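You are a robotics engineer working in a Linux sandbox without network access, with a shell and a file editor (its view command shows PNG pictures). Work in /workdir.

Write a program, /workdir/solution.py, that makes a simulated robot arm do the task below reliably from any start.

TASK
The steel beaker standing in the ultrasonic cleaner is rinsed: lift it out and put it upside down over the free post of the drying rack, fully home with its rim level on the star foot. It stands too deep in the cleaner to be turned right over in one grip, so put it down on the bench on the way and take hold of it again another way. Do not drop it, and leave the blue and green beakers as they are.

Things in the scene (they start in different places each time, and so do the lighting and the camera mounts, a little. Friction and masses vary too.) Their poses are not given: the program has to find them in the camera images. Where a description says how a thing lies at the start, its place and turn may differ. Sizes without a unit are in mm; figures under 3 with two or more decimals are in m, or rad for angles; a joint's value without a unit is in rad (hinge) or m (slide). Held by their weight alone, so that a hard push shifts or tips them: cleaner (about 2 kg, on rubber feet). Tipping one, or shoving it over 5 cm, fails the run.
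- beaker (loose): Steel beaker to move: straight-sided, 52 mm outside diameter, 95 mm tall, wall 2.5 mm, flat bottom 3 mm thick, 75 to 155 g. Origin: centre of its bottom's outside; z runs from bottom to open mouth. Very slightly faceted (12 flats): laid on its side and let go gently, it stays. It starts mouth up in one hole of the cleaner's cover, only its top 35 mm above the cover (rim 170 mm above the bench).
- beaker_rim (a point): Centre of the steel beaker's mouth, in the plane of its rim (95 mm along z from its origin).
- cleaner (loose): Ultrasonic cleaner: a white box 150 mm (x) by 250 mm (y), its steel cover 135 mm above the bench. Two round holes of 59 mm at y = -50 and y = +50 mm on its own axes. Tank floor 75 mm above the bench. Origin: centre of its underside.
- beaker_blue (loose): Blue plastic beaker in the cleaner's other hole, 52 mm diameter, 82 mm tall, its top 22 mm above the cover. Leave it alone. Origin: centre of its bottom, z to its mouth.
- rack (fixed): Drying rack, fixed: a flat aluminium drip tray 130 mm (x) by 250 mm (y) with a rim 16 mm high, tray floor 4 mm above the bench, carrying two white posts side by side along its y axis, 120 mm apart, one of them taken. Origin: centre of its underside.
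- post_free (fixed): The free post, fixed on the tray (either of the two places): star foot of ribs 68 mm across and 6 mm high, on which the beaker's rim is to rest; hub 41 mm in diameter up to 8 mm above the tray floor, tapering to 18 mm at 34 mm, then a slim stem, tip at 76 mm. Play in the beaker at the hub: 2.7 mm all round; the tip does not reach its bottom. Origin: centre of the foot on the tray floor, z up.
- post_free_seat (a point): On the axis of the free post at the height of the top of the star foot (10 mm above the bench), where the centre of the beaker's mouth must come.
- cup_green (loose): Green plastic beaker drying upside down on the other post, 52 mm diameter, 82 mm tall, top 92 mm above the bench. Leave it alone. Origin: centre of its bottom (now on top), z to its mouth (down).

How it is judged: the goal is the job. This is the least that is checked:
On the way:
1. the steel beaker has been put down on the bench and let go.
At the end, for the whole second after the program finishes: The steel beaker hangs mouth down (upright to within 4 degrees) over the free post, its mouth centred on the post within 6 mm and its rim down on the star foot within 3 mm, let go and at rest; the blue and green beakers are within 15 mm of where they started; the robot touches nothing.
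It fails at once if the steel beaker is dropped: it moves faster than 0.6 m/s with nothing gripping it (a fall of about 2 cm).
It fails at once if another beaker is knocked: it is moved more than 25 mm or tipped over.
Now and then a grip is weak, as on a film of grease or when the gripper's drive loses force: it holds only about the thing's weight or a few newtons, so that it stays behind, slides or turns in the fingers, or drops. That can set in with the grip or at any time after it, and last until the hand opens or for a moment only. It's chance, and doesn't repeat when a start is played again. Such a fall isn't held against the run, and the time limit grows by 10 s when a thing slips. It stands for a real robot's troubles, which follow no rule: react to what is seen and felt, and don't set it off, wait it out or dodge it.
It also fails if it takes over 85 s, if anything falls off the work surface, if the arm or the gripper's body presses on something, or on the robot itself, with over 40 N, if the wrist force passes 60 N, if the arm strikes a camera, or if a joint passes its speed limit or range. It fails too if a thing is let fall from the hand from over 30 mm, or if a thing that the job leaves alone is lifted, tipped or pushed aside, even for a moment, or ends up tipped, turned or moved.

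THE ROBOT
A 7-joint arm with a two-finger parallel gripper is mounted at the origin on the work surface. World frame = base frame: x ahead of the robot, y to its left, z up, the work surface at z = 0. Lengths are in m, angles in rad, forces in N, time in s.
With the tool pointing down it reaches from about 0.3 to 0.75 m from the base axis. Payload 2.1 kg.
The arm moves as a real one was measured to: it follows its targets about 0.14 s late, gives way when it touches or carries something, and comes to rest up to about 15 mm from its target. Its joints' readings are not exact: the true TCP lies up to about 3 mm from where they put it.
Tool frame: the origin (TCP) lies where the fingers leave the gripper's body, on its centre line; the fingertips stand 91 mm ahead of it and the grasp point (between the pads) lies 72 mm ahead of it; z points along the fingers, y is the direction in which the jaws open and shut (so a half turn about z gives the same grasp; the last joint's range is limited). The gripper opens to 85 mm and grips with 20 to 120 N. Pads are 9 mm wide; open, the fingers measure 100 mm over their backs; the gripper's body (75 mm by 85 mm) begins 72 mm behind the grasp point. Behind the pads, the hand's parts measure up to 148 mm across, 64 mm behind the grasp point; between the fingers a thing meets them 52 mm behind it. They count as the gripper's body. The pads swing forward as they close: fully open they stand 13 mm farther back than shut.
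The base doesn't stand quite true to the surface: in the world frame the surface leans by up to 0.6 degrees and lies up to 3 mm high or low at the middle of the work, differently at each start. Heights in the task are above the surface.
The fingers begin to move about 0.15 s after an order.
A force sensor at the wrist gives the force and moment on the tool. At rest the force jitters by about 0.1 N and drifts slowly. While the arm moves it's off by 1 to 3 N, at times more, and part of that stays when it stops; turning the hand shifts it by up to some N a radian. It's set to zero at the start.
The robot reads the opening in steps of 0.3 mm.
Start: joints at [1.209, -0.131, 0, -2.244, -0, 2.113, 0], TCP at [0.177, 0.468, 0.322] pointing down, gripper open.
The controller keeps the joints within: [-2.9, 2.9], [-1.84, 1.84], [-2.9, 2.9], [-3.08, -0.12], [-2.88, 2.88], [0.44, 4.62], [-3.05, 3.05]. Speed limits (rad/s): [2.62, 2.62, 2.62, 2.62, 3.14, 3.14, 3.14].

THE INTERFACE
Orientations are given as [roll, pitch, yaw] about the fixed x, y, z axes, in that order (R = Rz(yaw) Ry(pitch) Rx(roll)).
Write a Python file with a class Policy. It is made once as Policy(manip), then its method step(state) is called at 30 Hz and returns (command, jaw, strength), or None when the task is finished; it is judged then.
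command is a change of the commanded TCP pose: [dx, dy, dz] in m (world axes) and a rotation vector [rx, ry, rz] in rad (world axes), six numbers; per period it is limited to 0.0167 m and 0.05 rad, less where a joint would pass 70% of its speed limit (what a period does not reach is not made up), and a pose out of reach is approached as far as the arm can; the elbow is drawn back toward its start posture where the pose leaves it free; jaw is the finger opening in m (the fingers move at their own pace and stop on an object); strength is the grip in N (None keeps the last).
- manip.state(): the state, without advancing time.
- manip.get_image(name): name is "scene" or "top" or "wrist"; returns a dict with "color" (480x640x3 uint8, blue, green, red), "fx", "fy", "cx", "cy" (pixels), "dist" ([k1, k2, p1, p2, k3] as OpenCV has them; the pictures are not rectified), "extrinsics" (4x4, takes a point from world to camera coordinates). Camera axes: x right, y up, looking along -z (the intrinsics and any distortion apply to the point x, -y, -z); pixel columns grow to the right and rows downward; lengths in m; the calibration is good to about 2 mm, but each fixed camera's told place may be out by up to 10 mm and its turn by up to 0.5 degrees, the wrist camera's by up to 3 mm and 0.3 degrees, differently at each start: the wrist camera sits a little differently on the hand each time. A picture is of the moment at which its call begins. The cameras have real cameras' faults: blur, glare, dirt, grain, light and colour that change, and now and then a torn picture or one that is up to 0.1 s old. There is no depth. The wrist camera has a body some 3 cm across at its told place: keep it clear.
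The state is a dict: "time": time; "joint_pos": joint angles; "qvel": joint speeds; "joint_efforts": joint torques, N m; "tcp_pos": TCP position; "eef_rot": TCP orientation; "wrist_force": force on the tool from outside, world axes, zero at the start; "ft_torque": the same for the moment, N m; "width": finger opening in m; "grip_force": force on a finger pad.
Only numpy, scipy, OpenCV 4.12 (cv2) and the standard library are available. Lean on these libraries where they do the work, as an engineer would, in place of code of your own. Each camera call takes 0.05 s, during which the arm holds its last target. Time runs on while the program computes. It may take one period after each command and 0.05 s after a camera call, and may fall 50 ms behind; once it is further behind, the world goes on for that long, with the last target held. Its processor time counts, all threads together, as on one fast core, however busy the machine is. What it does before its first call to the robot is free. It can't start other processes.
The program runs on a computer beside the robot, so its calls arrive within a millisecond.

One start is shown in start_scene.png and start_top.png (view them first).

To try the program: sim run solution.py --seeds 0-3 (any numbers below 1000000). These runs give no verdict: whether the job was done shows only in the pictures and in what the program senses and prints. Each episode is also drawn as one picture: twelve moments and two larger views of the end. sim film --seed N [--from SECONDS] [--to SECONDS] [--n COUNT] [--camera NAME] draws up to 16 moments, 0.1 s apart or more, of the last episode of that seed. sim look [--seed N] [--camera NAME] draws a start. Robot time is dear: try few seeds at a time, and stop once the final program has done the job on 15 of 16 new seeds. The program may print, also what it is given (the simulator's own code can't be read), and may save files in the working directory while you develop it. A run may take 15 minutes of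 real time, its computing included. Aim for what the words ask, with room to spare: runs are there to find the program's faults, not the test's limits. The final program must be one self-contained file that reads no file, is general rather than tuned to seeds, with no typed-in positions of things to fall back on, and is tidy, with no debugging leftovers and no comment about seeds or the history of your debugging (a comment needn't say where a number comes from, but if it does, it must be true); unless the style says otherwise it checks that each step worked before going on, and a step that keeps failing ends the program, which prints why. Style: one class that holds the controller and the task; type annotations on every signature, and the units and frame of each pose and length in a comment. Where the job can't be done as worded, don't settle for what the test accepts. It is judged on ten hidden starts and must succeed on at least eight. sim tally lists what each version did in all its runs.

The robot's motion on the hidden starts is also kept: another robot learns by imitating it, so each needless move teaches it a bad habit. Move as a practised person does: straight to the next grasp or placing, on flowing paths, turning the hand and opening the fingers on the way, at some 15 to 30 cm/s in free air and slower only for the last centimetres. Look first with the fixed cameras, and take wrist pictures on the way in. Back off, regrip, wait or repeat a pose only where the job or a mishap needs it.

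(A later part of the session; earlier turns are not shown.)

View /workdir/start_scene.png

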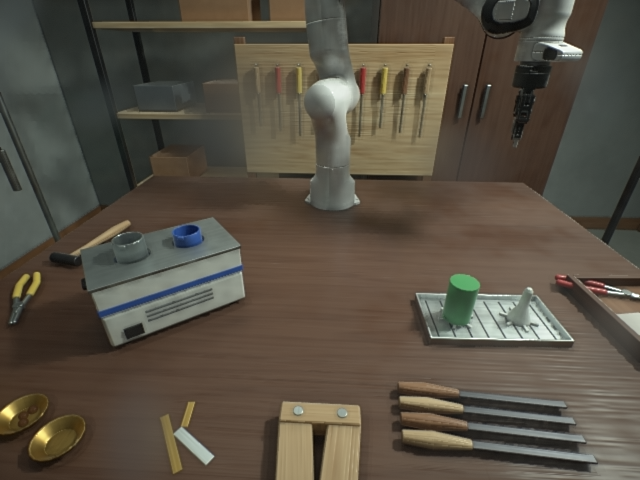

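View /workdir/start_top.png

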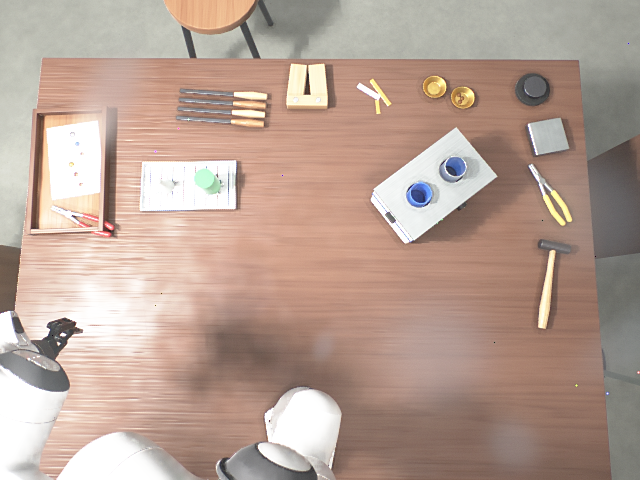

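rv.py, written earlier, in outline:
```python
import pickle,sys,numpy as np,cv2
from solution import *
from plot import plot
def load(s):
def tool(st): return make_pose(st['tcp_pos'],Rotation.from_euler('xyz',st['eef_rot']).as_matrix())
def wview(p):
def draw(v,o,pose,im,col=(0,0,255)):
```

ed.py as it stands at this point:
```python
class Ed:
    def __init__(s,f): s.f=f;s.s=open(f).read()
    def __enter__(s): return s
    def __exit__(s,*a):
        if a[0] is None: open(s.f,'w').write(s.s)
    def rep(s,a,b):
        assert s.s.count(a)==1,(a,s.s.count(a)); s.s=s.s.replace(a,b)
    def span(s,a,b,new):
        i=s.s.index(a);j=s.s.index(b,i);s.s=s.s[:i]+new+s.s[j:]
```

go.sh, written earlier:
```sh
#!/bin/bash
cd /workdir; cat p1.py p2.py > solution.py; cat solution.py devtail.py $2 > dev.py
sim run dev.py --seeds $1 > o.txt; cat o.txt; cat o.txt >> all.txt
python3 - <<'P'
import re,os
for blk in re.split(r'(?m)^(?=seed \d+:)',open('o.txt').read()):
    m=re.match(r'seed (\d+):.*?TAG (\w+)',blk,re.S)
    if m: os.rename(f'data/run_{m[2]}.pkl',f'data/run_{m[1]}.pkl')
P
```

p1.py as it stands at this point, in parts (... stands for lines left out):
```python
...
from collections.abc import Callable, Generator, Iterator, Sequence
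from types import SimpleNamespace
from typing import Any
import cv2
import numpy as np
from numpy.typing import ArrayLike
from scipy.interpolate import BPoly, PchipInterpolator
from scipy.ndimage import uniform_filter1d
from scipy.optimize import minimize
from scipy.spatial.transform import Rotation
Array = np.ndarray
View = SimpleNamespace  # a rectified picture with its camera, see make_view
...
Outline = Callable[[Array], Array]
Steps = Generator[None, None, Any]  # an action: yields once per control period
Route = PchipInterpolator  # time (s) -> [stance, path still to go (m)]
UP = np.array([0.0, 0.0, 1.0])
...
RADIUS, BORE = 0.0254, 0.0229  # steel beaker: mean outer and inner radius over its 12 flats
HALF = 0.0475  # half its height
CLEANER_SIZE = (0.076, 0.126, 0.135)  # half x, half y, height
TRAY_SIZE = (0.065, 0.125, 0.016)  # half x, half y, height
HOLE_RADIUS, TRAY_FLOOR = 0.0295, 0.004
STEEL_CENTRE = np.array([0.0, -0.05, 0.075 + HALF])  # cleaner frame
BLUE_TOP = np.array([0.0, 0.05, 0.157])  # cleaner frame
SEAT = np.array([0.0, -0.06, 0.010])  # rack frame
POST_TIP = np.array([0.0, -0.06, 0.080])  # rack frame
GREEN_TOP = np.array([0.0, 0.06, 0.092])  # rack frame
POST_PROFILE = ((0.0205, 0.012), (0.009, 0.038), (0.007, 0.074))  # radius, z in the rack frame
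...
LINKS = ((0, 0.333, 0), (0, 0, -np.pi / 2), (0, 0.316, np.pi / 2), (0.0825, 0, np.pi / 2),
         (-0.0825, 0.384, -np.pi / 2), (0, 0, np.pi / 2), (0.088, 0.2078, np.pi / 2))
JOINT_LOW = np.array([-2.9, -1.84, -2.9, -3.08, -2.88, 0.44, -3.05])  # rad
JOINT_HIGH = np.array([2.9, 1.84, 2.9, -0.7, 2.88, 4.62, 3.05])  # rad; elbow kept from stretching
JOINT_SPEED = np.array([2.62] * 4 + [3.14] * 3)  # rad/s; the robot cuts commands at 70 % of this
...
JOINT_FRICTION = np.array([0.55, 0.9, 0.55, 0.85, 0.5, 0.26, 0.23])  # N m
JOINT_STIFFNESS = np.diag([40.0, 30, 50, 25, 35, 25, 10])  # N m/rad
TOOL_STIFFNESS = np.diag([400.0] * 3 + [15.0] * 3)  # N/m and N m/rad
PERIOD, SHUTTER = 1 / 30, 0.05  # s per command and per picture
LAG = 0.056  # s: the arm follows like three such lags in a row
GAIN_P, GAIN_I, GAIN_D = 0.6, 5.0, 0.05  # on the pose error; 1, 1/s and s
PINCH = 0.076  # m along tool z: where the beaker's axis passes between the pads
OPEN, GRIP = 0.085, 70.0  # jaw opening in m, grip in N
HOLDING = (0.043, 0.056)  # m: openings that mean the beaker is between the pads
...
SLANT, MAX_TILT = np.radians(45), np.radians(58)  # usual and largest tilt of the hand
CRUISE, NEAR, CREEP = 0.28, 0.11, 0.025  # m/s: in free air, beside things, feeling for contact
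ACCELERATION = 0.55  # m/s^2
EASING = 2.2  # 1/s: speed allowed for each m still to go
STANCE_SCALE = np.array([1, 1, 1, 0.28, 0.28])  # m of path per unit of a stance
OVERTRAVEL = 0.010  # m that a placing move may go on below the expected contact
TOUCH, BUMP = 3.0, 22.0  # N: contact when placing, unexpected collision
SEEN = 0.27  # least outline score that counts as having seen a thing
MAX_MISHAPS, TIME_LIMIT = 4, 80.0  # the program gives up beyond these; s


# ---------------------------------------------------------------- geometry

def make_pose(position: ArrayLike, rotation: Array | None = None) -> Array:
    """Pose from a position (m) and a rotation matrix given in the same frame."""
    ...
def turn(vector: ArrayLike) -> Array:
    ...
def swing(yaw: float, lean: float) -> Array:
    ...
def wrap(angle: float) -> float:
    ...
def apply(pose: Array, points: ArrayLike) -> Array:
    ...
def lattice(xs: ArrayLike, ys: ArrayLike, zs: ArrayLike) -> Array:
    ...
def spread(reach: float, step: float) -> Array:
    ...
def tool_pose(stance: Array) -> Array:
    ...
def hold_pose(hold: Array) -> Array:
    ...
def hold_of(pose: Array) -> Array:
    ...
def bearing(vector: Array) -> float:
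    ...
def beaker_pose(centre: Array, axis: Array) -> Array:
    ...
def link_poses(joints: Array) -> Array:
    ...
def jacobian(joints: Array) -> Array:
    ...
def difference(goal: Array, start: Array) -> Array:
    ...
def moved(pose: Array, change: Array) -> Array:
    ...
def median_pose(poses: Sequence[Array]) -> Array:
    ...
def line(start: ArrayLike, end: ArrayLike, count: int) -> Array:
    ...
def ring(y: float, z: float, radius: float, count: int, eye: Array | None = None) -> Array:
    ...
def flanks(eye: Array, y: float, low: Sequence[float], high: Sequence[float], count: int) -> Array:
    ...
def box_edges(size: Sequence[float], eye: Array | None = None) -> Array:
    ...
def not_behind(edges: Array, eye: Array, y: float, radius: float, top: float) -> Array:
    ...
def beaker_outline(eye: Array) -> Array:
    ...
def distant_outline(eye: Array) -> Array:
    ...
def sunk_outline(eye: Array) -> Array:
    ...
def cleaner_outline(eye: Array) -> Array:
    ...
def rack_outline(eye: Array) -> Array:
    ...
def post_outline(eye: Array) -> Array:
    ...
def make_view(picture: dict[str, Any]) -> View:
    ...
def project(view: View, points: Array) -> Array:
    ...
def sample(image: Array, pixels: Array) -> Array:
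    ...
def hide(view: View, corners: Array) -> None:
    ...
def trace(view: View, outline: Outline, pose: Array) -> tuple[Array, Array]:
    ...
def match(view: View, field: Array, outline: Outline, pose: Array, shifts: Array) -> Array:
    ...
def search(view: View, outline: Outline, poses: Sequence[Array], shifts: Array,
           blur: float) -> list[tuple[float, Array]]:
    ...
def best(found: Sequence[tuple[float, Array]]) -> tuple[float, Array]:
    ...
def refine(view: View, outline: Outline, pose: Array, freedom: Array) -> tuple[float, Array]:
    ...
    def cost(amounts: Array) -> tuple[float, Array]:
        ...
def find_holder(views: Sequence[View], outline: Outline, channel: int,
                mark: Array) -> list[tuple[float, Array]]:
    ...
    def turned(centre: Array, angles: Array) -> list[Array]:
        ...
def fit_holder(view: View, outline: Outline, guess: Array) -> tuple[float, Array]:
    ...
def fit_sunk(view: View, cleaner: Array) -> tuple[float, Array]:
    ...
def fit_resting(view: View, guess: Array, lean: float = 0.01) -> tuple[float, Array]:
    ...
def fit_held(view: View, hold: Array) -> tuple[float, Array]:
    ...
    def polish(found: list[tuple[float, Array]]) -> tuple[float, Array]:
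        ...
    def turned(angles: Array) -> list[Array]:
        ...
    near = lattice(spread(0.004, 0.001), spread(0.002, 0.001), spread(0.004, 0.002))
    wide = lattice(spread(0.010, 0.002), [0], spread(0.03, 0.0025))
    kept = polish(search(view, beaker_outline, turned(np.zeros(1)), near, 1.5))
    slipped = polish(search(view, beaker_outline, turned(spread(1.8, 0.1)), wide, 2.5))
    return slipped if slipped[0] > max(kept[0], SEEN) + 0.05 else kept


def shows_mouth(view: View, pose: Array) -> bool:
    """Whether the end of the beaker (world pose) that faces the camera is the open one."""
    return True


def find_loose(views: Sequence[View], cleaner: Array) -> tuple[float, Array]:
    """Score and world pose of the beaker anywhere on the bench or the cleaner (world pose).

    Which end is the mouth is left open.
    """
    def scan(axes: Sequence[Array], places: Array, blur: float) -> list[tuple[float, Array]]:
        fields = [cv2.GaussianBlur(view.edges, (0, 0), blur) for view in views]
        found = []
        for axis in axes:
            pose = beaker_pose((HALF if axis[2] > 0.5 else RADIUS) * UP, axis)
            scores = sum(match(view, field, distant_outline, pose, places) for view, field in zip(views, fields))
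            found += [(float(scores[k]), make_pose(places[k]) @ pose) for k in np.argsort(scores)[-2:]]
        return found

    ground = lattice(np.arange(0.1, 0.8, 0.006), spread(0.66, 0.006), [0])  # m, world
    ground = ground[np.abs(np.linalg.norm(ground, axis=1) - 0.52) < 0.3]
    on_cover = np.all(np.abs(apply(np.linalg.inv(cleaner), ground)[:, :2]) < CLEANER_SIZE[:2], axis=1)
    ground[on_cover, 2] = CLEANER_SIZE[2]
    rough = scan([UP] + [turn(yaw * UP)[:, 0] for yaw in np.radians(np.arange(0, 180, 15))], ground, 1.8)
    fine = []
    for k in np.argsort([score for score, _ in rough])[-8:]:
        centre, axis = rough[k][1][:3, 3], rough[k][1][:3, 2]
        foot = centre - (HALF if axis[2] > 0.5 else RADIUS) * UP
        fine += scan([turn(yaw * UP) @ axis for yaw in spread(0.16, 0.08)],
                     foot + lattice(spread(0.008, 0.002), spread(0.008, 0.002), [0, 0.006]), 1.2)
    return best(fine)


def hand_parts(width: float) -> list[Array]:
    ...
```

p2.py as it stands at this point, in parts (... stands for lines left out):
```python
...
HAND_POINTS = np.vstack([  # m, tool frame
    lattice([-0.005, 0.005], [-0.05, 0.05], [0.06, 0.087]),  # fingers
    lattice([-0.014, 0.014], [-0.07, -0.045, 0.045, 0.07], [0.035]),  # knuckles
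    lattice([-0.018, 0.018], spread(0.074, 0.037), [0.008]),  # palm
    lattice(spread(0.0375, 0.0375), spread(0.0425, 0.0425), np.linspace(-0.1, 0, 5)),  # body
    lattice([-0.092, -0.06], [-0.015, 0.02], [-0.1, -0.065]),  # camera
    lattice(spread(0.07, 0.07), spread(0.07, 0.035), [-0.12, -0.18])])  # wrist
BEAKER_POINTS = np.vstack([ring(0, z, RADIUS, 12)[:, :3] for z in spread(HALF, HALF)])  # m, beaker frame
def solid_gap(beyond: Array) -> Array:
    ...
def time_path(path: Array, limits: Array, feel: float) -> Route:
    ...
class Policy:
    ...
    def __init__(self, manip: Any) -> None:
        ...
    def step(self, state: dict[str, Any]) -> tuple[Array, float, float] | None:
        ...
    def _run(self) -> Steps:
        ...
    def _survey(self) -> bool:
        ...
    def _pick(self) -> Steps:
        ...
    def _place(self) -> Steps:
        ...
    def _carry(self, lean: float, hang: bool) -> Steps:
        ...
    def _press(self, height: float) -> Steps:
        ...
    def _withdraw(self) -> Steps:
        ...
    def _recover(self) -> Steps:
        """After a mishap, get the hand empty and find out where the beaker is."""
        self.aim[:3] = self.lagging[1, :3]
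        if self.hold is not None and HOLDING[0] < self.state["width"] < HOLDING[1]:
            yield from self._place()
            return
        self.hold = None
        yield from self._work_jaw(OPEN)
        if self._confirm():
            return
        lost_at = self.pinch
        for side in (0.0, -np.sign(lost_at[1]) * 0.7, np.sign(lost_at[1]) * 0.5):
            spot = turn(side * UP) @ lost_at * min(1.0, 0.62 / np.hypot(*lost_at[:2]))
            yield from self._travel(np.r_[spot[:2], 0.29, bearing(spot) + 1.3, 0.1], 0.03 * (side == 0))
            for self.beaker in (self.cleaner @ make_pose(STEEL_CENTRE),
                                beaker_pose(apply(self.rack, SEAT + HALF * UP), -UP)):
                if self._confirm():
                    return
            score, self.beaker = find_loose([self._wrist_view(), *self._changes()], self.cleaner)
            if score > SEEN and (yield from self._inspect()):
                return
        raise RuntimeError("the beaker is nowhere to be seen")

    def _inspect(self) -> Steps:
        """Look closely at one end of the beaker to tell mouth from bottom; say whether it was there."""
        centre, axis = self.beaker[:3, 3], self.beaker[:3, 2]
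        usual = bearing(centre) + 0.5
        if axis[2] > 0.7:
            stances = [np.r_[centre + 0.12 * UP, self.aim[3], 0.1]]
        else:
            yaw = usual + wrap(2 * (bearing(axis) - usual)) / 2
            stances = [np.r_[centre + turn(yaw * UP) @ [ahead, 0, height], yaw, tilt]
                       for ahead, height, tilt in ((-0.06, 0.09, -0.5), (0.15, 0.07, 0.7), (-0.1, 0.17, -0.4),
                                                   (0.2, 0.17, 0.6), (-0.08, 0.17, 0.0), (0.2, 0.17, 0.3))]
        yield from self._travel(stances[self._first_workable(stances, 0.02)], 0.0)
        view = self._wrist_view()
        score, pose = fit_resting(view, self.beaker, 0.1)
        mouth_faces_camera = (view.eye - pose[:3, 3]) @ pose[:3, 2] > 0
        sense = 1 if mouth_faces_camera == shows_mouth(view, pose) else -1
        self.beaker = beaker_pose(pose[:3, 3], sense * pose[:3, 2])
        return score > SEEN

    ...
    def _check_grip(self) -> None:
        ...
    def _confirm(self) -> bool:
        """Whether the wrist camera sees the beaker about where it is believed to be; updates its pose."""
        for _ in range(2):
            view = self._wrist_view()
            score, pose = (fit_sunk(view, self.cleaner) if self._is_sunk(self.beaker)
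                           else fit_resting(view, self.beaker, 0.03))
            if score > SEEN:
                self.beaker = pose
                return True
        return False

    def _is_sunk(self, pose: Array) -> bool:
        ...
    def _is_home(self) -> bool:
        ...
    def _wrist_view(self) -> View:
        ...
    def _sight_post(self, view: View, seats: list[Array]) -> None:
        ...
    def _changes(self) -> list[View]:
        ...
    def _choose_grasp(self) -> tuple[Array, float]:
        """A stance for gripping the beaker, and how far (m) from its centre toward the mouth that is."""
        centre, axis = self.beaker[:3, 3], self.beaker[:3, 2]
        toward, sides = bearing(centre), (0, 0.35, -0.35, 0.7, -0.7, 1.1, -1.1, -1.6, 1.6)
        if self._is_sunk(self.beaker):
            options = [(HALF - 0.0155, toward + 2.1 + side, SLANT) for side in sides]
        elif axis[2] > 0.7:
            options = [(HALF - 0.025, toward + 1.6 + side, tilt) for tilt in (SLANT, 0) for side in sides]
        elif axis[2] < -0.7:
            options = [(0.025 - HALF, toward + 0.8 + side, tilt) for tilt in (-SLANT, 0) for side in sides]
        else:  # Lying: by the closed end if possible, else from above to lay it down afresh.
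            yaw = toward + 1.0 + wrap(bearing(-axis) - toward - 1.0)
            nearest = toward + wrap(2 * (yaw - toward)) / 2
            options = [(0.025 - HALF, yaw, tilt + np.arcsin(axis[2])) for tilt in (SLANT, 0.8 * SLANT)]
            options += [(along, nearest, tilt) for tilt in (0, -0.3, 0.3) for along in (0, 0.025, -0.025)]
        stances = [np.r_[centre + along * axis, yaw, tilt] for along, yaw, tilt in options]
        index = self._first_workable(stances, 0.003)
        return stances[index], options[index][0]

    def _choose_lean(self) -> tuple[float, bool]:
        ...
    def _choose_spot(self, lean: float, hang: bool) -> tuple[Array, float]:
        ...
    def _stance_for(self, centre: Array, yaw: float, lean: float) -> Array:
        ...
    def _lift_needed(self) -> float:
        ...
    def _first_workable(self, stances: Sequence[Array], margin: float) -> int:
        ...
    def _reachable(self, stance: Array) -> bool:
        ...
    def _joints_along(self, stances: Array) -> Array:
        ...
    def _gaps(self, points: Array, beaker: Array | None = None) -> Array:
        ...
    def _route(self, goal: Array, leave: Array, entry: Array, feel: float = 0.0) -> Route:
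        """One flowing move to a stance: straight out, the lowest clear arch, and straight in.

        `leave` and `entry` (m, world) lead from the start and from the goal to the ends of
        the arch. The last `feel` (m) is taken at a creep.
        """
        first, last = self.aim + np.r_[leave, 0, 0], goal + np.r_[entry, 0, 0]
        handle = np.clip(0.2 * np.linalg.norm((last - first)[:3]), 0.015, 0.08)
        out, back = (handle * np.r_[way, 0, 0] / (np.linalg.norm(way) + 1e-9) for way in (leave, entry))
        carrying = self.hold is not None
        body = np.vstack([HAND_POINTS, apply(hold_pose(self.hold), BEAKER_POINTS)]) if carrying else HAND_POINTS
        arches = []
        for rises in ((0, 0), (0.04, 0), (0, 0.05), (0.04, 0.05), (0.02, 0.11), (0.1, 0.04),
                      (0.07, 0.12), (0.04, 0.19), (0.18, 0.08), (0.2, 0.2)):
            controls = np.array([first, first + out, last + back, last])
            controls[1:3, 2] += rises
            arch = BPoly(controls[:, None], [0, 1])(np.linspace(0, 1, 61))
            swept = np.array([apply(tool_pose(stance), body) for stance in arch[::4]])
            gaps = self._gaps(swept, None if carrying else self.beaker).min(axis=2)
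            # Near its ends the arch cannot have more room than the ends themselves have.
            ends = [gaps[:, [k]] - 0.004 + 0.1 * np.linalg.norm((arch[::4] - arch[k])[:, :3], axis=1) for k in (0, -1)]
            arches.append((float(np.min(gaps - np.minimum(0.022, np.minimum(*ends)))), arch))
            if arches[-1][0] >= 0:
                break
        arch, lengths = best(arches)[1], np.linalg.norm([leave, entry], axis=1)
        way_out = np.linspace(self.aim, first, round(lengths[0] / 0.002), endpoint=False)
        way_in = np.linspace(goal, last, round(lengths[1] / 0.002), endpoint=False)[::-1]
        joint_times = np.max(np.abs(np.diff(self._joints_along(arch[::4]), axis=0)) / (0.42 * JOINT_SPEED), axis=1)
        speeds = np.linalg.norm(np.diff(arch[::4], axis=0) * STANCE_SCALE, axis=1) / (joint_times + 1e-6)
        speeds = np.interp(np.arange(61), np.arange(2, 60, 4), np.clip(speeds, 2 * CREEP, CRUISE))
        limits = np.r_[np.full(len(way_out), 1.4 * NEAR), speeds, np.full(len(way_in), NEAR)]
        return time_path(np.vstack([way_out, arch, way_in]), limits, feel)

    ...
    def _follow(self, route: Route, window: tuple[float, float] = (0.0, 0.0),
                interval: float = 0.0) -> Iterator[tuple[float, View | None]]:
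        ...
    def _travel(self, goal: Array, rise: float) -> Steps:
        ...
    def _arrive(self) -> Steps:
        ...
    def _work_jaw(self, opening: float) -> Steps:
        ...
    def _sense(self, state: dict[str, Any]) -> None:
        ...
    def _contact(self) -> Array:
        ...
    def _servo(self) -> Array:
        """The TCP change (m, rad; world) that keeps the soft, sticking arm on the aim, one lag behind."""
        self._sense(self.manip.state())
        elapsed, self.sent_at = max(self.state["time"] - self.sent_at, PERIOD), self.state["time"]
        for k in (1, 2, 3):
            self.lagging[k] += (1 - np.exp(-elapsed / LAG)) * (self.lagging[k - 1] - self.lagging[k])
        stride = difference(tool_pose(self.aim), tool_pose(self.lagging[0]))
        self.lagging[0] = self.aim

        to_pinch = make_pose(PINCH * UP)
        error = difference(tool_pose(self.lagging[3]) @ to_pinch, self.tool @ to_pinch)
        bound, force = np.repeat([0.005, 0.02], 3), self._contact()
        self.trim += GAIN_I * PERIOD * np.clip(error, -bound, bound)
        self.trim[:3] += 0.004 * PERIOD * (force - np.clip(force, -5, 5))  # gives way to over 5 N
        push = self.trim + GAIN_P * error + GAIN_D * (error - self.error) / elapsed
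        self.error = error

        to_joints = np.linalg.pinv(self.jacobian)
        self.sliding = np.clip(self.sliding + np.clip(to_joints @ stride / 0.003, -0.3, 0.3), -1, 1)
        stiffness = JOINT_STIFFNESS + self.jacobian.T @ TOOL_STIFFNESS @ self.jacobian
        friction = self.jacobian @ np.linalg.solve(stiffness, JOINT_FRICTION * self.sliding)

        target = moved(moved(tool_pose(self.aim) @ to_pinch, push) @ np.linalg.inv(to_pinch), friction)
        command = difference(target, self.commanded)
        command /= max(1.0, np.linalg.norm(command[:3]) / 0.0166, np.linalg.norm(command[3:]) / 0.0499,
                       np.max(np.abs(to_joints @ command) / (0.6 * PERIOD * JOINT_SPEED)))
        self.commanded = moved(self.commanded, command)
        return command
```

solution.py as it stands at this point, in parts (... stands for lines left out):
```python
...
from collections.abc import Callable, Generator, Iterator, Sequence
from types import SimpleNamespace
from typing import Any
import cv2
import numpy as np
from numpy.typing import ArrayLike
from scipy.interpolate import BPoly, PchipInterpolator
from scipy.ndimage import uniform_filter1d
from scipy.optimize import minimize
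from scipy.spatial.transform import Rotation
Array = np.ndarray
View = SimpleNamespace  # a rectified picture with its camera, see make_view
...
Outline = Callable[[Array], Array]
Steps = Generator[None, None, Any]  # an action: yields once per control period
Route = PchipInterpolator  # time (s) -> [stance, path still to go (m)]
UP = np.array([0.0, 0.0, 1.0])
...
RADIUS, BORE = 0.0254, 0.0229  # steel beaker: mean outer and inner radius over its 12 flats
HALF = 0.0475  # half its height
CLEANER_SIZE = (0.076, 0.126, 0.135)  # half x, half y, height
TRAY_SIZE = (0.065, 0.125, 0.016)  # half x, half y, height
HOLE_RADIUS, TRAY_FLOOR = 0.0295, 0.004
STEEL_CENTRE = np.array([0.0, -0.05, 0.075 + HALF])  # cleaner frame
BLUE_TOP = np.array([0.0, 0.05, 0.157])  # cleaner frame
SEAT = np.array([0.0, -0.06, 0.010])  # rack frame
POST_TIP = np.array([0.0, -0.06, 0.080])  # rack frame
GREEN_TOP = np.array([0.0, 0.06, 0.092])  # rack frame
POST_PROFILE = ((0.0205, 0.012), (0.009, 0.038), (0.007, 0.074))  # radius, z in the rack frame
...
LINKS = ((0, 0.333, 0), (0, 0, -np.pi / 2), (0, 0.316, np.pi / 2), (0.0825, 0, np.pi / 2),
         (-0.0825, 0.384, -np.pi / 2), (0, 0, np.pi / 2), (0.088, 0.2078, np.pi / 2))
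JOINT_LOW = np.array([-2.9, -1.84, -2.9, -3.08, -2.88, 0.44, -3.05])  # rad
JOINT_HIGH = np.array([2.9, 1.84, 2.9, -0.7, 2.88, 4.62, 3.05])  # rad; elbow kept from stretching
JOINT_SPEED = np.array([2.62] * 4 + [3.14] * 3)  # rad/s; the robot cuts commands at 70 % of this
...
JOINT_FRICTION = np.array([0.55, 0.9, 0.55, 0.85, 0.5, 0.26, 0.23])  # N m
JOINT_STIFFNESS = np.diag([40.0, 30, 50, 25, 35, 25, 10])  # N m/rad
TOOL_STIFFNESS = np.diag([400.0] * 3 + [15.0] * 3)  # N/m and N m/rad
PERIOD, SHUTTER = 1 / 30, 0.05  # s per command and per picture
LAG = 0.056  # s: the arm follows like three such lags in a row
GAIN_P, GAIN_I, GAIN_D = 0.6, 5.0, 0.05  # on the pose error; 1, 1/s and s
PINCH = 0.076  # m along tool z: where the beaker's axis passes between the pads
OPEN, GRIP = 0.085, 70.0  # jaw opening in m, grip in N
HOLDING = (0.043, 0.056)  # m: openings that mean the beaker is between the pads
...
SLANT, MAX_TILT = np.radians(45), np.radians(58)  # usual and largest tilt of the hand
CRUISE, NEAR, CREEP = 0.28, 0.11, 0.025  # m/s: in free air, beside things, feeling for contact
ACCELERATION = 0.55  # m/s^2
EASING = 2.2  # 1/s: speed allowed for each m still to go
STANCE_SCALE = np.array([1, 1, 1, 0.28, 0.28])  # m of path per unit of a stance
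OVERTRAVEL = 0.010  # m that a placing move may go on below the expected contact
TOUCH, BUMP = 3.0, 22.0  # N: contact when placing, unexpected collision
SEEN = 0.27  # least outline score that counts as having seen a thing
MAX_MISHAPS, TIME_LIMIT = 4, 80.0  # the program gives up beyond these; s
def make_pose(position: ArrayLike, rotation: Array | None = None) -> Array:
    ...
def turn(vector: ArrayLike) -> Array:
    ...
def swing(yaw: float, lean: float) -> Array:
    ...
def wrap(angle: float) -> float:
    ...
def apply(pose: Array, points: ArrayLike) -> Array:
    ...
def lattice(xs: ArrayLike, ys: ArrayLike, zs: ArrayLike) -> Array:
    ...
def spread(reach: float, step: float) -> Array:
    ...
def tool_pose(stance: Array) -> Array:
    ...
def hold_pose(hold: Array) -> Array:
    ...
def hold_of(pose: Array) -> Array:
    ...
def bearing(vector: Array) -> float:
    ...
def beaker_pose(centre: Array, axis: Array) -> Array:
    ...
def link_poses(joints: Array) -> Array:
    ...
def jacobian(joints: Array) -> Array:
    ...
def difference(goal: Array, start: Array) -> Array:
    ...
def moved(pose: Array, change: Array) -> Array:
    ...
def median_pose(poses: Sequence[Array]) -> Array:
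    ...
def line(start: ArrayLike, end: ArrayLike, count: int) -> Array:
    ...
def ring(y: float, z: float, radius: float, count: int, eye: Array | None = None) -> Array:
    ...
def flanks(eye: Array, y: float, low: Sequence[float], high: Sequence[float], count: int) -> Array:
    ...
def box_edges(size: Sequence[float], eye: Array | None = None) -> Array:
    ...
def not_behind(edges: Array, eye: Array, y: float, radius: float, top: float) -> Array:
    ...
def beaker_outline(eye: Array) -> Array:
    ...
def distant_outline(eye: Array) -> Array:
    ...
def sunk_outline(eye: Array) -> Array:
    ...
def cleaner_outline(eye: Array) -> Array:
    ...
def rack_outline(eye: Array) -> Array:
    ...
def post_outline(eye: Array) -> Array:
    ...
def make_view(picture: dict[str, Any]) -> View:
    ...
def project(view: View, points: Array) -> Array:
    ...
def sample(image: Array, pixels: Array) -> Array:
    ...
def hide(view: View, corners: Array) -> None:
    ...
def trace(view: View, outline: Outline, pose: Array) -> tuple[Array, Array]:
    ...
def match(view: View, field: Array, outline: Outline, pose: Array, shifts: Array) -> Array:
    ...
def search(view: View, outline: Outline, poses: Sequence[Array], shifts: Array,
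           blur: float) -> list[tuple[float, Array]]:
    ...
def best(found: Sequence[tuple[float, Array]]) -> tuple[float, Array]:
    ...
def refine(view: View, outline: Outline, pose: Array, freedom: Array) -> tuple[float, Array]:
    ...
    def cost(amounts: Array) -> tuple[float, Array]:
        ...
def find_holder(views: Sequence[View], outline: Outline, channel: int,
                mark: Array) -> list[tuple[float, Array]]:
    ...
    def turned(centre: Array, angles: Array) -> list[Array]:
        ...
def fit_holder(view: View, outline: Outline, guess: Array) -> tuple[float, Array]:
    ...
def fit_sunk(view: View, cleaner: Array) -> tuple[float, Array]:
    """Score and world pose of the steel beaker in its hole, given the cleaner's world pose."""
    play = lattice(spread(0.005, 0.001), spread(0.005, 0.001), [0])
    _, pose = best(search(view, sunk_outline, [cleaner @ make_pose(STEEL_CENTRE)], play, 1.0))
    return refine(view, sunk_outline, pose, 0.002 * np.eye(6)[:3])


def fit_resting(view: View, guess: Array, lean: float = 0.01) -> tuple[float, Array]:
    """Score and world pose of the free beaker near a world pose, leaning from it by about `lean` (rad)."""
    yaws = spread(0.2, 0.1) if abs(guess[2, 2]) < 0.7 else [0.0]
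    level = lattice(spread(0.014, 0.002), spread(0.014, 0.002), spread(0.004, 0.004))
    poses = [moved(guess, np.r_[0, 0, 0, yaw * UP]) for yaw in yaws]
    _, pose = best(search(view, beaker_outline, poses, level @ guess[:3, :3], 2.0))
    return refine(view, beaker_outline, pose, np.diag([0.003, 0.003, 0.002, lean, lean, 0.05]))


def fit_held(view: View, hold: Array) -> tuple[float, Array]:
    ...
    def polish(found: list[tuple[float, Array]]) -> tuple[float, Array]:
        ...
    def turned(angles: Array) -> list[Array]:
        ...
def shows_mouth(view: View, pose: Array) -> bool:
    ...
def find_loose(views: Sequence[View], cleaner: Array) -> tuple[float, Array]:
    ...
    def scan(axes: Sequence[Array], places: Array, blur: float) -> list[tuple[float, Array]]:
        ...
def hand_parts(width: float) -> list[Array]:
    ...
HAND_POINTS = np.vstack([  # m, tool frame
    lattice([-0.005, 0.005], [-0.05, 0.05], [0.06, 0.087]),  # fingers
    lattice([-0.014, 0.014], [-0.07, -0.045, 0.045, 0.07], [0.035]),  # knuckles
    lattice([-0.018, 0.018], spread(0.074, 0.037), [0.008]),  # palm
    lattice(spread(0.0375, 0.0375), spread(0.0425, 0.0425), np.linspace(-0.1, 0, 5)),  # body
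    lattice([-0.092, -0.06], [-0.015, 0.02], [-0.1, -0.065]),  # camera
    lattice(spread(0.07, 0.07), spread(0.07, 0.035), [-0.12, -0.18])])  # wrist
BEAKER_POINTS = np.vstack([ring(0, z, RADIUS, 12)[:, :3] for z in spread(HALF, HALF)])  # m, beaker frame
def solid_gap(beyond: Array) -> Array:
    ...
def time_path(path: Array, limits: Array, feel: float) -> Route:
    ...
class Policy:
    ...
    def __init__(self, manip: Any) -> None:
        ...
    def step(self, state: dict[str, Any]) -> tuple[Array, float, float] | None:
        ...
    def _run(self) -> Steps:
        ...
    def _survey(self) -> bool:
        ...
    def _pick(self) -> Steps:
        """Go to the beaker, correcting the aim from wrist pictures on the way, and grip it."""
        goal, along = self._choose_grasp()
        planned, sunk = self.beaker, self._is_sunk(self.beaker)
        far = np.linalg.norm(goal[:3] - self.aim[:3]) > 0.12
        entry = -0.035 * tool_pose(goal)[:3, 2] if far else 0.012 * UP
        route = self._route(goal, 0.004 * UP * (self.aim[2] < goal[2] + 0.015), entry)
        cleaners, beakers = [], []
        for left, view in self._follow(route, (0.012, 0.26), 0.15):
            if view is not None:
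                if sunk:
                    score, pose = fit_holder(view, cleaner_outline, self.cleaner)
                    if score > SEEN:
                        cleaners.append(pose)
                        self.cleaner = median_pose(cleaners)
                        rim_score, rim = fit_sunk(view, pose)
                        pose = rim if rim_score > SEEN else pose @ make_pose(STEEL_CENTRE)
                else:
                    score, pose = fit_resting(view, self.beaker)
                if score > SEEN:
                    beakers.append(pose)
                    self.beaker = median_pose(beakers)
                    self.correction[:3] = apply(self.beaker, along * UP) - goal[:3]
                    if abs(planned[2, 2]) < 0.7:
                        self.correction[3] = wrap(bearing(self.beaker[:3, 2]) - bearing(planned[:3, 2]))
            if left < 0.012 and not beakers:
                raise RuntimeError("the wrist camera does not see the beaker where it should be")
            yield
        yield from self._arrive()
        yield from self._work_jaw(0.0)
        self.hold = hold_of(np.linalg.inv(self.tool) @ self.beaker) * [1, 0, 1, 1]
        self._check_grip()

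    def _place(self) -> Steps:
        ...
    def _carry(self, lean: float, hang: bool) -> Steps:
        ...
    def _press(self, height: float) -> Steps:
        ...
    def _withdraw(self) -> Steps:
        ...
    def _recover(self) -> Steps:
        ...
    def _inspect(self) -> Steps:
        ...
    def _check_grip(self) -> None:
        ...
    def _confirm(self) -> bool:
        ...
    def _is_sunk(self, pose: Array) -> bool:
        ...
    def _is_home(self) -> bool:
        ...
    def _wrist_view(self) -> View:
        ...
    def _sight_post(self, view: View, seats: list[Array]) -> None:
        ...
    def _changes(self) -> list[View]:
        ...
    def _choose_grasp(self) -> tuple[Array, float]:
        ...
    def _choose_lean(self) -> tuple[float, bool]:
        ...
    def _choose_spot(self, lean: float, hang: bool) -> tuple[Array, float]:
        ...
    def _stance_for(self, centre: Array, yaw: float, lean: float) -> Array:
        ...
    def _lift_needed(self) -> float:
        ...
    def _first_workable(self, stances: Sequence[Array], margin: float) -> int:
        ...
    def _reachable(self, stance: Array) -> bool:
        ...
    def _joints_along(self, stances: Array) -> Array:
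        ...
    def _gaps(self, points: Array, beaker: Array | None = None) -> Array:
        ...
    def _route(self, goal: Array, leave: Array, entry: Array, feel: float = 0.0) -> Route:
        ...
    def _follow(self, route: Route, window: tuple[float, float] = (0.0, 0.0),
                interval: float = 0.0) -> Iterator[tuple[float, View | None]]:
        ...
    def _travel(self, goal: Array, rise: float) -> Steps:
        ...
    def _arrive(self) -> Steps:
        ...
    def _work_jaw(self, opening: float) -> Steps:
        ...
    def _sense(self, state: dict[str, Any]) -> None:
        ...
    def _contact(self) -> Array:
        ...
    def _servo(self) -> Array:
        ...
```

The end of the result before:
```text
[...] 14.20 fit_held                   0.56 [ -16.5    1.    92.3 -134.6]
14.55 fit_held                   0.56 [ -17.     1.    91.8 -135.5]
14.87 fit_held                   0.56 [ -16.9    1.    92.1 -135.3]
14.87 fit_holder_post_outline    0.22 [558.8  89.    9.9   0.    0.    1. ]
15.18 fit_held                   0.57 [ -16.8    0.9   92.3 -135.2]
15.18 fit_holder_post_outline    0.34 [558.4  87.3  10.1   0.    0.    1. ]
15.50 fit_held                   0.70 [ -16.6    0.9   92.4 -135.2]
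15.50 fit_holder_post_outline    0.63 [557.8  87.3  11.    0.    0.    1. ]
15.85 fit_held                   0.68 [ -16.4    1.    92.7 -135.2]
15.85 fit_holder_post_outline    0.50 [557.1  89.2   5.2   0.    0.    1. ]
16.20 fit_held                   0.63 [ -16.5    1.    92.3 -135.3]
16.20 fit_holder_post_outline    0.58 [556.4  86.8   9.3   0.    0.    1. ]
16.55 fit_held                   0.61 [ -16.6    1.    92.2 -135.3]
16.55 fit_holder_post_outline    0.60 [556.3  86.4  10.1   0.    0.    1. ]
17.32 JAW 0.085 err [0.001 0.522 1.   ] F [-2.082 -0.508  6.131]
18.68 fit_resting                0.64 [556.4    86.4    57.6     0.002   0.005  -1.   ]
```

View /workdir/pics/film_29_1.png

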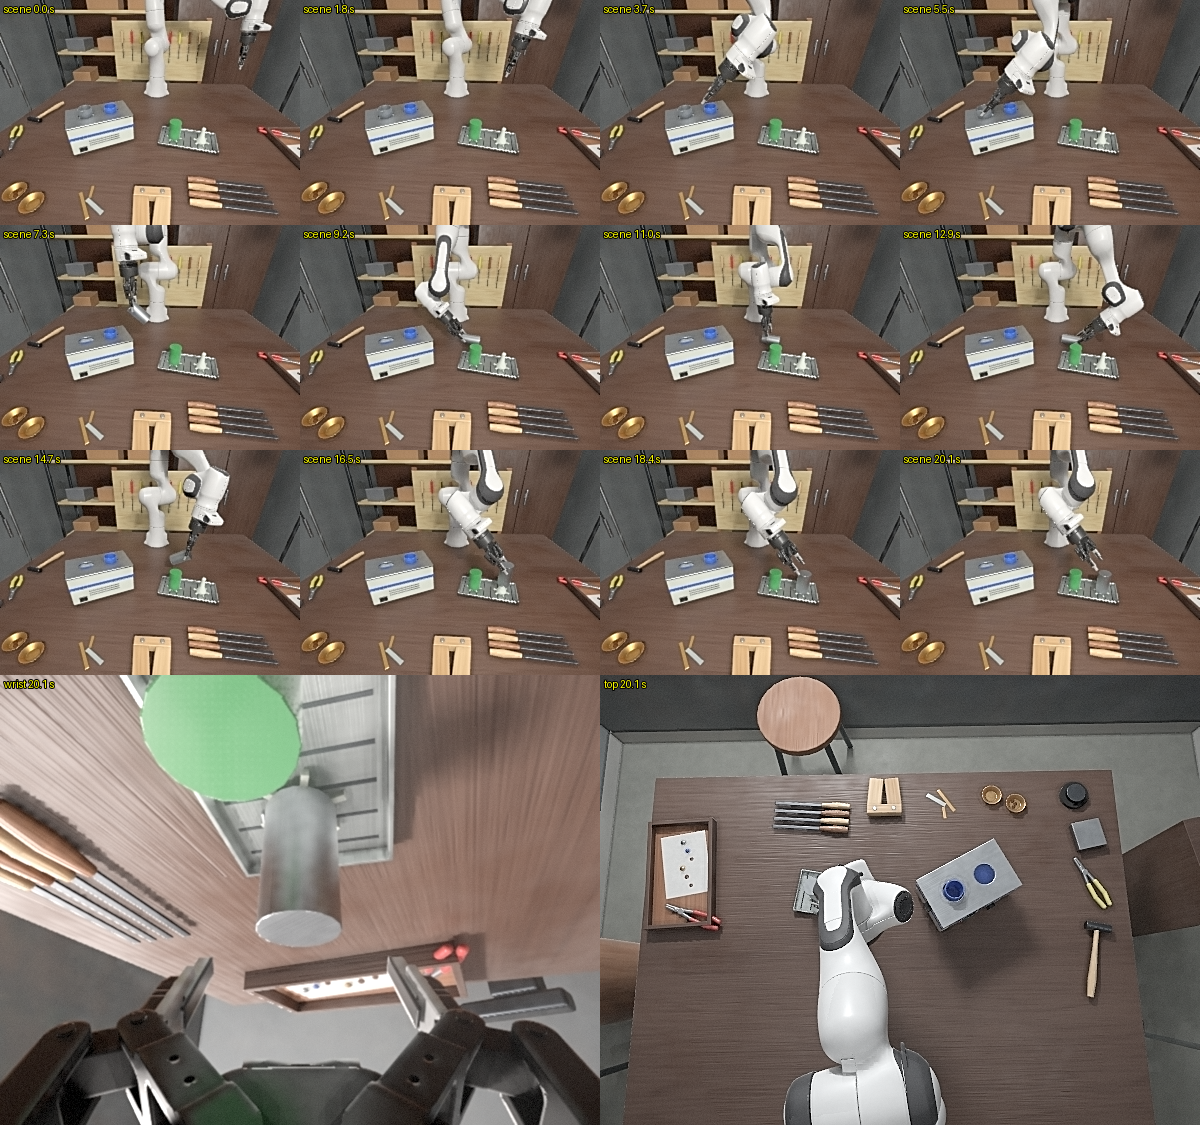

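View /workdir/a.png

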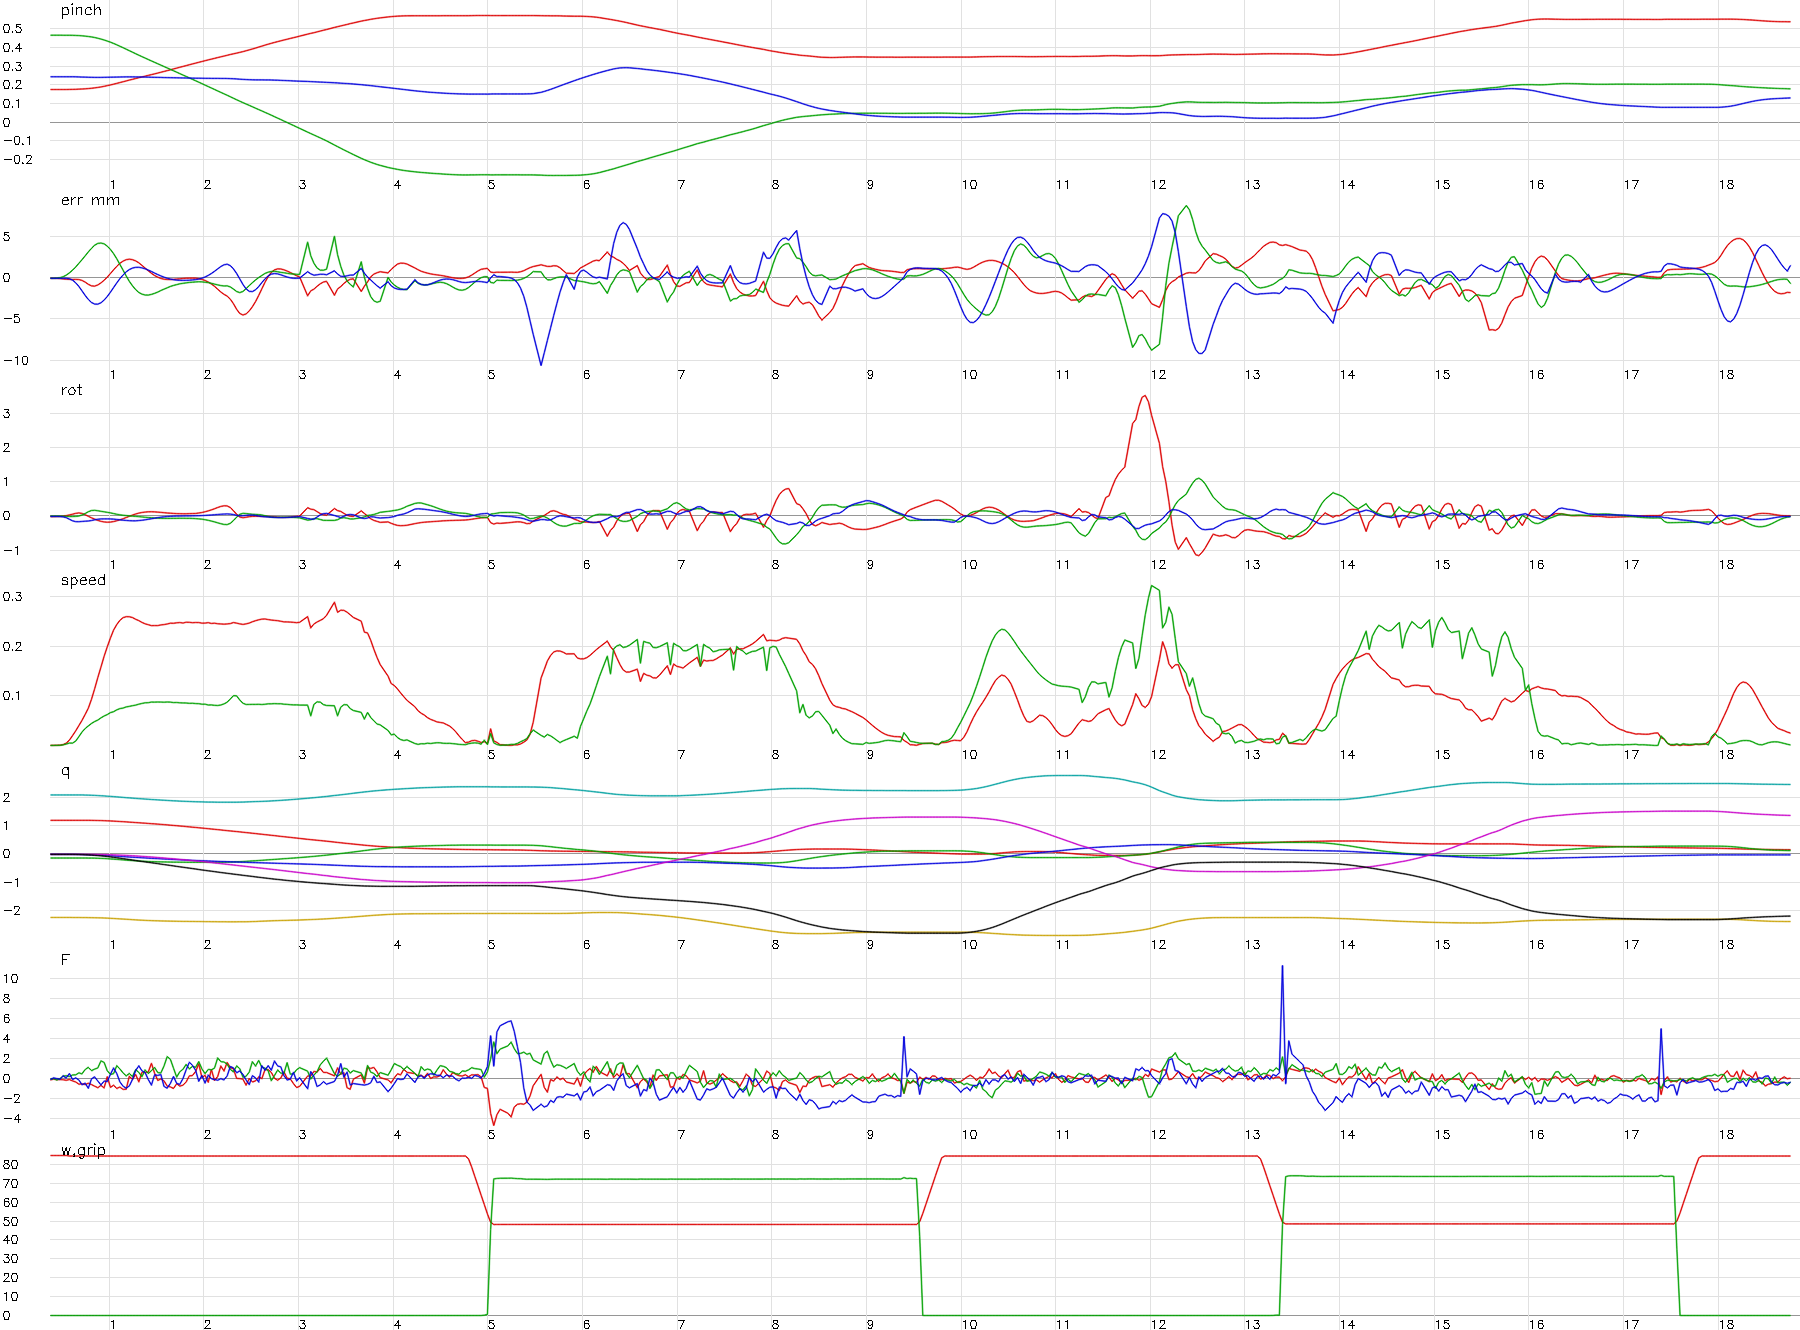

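```bash
cd /workdir; cat > t9.py <<'E'
from rv import *
import solution as S
tiles=[]
for s in map(int,sys.argv[1:]):
    L,P=load(s);W=[p for p in P if p[0]=='wrist'];rack=W[-1][3]['rack'];cl=W[-1][3]['cleaner'];o={k:[] for k in('emptyhole','barepost','wood','kept','slip')}
    print(s,'rack err',(apply(W[0][3]['rack'],SEAT)-apply(rack,SEAT))*1e3,'cl err',(W[0][3]['cleaner']-cl)[:3,3]*1e3)
    for p in W:
        v=wview(p);h=p[3]['hold']
        def vis(x):
            u=project(v,x[None])[0];return 60<u[0]<580 and 40<u[1]<230 and (v.matrix@np.r_[x,1])[2]>.1
        if h is not None and h[3]>-1.5:
            if vis(apply(cl,STEEL_CENTRE+HALF*UP)):o['emptyhole'].append(fit_sunk(v,cl)[0])
        if h is not None and vis(apply(rack,SEAT+HALF*UP)) and v.tool[2,3]>.2:o['barepost'].append(fit_resting(v,beaker_pose(apply(rack,SEAT+HALF*UP),-UP),.03)[0])
        d=np.linalg.solve(v.matrix[:,:3],[520,150,1.]);x=v.eye+d*(.025-v.eye[2])/d[2]
        if len(o['wood'])<40:o['wood'].append(max(fit_resting(v,beaker_pose(x,a),.03)[0] for a in(np.array([0,1.,0]),UP)))
    for k in o:
        if o[k]:print('  ',k,np.sort(o[k])[::-1][:12].round(2))
    for l in L:
        for n,r in l[5]:
            if n=='fit_resting':
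                p=min(W,key=lambda p:abs(p[1]['time']-l[0]['time']));v=wview(p);e=apply(np.linalg.inv(r[1]),v.eye);z=np.sign(e[2])*HALF
                g=abs(e[2]-z)/np.linalg.norm(e-z*UP)
                if abs(e[2])>HALF and g>.2:
                    R=r[1]@make_pose(z*UP,turn(UP*bearing(e)));im=sample(v.color,project(v,apply(R,lattice(spread(.032,.0004),spread(.032,.0004),[0]))).reshape(161,161,2)).astype(np.uint8)
                    cv2.putText(im,'%s %.2f'%('M' if z>0 else 'B',g),(2,14),0,.5,(0,255,255));tiles.append(im)
    for p in [p for p in W if p[3]['hold'] is not None][6::3]:
        v=wview(p);T=v.tool@hold_pose(p[3]['hold']);e=apply(np.linalg.inv(T),v.eye);z=np.sign(e[2])*HALF
        R=T@make_pose(z*UP,turn(UP*bearing(e)));im=sample(v.color,project(v,apply(R,lattice(spread(.032,.0004),spread(.032,.0004),[0]))).reshape(161,161,2)).astype(np.uint8)
        cv2.putText(im,'%s held'%('M' if z>0 else 'B'),(2,14),0,.5,(0,255,255));tiles.append(im)
sheet(tiles,'a.png',10,1)
E
OMP_NUM_THREADS=1 python3 t9.py 0 1 3 6 12
```

View /workdir/a.png

```text
0 rack err [ 9.576  5.667 -4.52 ] cl err [-7.053 -7.29  -2.099]
   emptyhole [0.69 0.54]
   barepost [0.37 0.16 0.13]
   wood [0.28 0.28 0.26 0.23 0.22 0.19 0.19 0.18 0.18 0.17 0.13 0.13]
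1 rack err [0.581 6.28  2.35 ] cl err [ 0.267  5.429 -0.066]
   emptyhole [0.69]
   barepost [0.17 0.13 0.1 ]
   wood [0.31 0.26 0.21 0.2  0.17 0.15 0.15 0.15 0.14 0.13 0.12 0.11]
3 rack err [ 3.434 -1.91   3.187] cl err [ 6.735 -2.977  0.301]
   emptyhole [0.66]
   barepost [0.15 0.13]
   wood [0.31 0.21 0.2  0.19 0.19 0.18 0.16 0.15 0.14 0.14 0.14 0.12]
6 rack err [ 0.444  2.26  -1.722] cl err [-1.088 -6.36  -3.847]
   emptyhole [0.59]
   barepost [0.1  0.07]
   wood [0.26 0.22 0.2  0.19 0.19 0.18 0.18 0.18 0.17 0.17 0.17 0.14]
12 rack err [7.006 6.503 0.708] cl err [-0.935  2.453 -6.555]
   emptyhole [0.69]
   barepost [0.21 0.14 0.13]
   wood [0.29 0.28 0.24 0.24 0.22 0.22 0.22 0.21 0.2  0.18 0.18 0.17]
```

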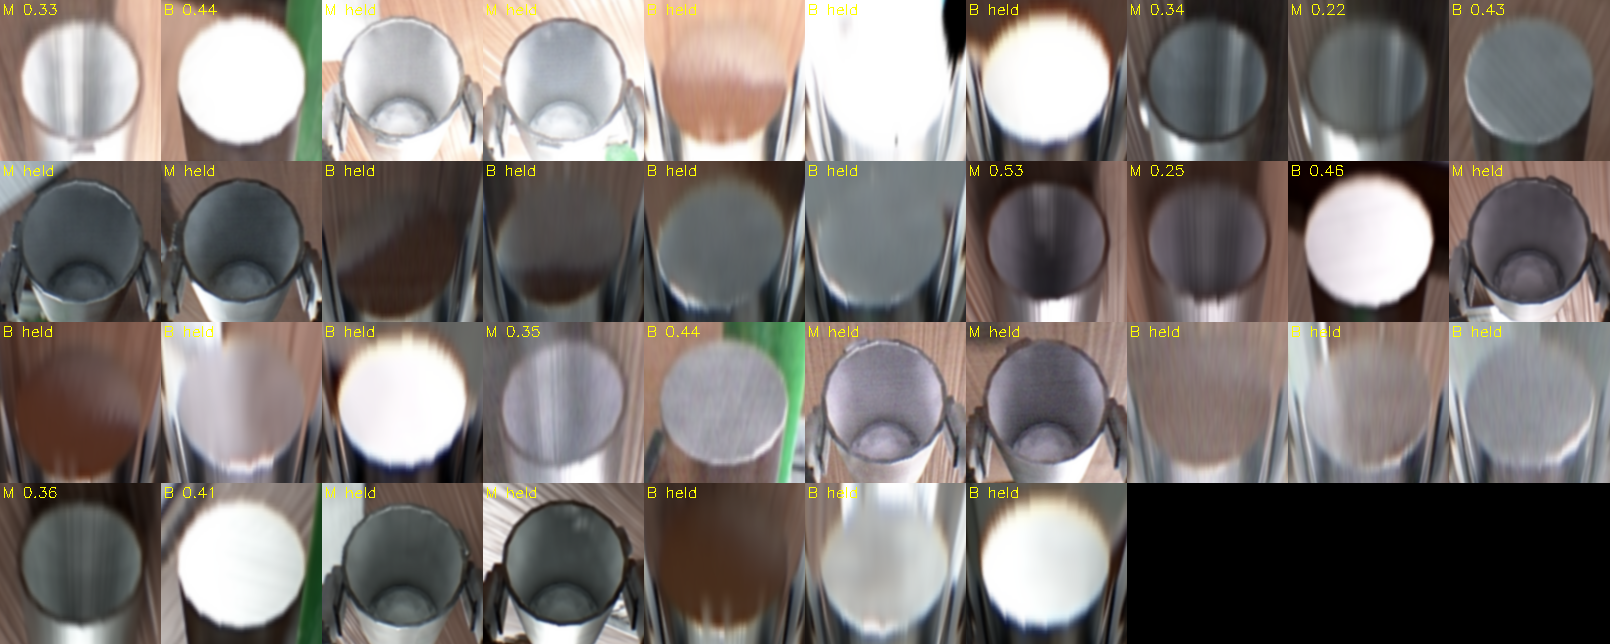

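```bash
cd /workdir; python3 - <<'E'
from ed import Ed
with Ed('p1.py') as e:
    e.rep("SEEN = 0.27  # least outline score that counts as having seen a thing\n","SEEN, SURE = 0.27, 0.36  # least outline score: to follow a thing known to be there, to prove it there\n")
    e.span('def shows_mouth','def find_loose','''def hole_is_filled(view: View, cleaner: Array) -> bool:
    """Whether a slanting view shows the far edge of the hole covered, given the cleaner's world pose."""
    def far_edge(eye: Array) -> Array:
        return ring(STEEL_CENTRE[1], CLEANER_SIZE[2], HOLE_RADIUS, 60, 2 * STEEL_CENTRE - eye)

    ray = view.eye - apply(cleaner, STEEL_CENTRE)
    bare, _ = best(search(view, far_edge, [cleaner], lattice(spread(0.001, 0.001), spread(0.001, 0.001), [0]), 0.8))
    return bool(np.hypot(*ray[:2]) > 0.18 * ray[2] and bare < 0.6)


def shows_mouth(view: View, pose: Array) -> bool:
    """Whether the end of the beaker (world pose) that faces the camera is the open one.

    The flat bottom shades evenly from side to side; the hollow does not.
    """
    eye = apply(np.linalg.inv(pose), view.eye)
    face = pose @ make_pose(np.sign(eye[2]) * HALF * UP, turn(bearing(eye) * UP))
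    along, across = spread(0.008, 0.001), spread(0.019, 0.001)  # m on that face
    pixels = project(view, apply(face, lattice(along, across, [0]))).reshape(len(along), -1, 2)
    shade = sample(view.color, pixels).mean(axis=(0, 2))
    uneven = shade - np.polyval(np.polyfit(across, shade, 1), across)
    return bool(uneven.std() > 0.04 * shade.mean())


''')
with Ed('p2.py') as e:
    e.span("        joint_times = ","        limits = np.r_",'''        strides = [difference(tool_pose(b), tool_pose(a)) for a, b in zip(arch[:-1:3], arch[1::3])]
        joint_steps = [np.linalg.pinv(jacobian(joints)) @ stride
                       for joints, stride in zip(self._joints_along(arch[:-1:3]), strides)]
        speeds = (np.linalg.norm(np.diff(arch, axis=0)[::3] * STANCE_SCALE, axis=1)
                  / (np.max(np.abs(joint_steps) / (0.45 * JOINT_SPEED), axis=1) + 1e-9))
        speeds = np.interp(np.arange(61), np.arange(0, 60, 3), np.clip(speeds, 2 * CREEP, CRUISE))
''')
    e.rep("(0.6 * PERIOD * JOINT_SPEED)","(0.65 * PERIOD * JOINT_SPEED)")
    e.span("            score, pose = (fit_sunk(view, self.cleaner) if","                self.beaker = pose\n",'''            if self._is_sunk(self.beaker):
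                _, cleaner = fit_holder(view, cleaner_outline, self.cleaner)
                score, pose = fit_sunk(view, cleaner)
                there = score > SEEN and hole_is_filled(view, cleaner)
            else:
                score, pose = fit_resting(view, self.beaker, 0.03)
                there = score > SURE
            if there:
''')
    e.rep("        return score > SEEN\n","        return score > SURE\n")
    e.span("        for side in (0.0, -np.sign","            for self.beaker in",'''        for side in (0.0, -0.7 * np.sign(lost_at[1]), 0.5 * np.sign(lost_at[1])):
            toward = bearing(lost_at) + 0.27 + side
            spot = turn(toward * UP) @ [np.clip(np.hypot(*lost_at[:2]), 0.42, 0.6), 0, 0.29]
            yield from self._travel(np.r_[spot, toward + 1.45, 0.45], 0.03 * (side == 0))
''')
E
cat > inj.py <<'E'
_I={'n':0,'j':OPEN,'t':None,'t0':None}
def INJECT(s,r):
    k,cond=PLAN
    if s.jaw!=_I['j']:
        _I['j']=s.jaw
        if s.jaw==0:_I['n']+=1;_I['t']=s.state['time']
    if _I['n']==k and _I['t0'] is None and s.hold is not None and cond(s,s.state['time']-_I['t']): _I['t0']=s.state['time'];print('INJECT',_I['t0'],s.pinch)
    if _I['t0'] is not None and s.state['time']-_I['t0']<.5: return r[0],.056,r[2]
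    return r
E
(cat inj.py; echo "PLAN=(1,lambda s,t:t>2 and s.pinch[2]<.13)") > i1.py; ./go.sh 7 i1.py; (cat inj.py; echo "PLAN=(1,lambda s,t:t>.7)") > i1.py; ./go.sh 8 i1.py
```

```text
seed 7: ran (19.67 s, 0.28 s of it while the program computed)
  peaks (forces smoothed over 0.04 s; joint_speed as a share of its limit): {'wrist_N': 12.81, 'joint_speed': 0.51}
  printed:
    TAG 392c988a
    INJECT 8.2833 [ 0.36177458 -0.13615879  0.12763001]
    Done: the beaker is home on the post.
seed 7 drawn, picture: /workdir/pics/film_30_7.png
1 run
seed 8: ran (25.17 s, 0.24 s of it while the program computed)
  peaks (forces smoothed over 0.04 s; joint_speed as a share of its limit): {'wrist_N': 10.79, 'joint_speed': 0.53}
  printed:
    TAG cebc60f7
    INJECT 5.175 [ 0.42881262 -0.29144127  0.15689468]
    Mishap at 6.0 s: the beaker is not in the fingers (40 mm apart).
    Done: the beaker is home on the post.
seed 8 drawn, picture: /workdir/pics/film_31_8.png
1 run
```

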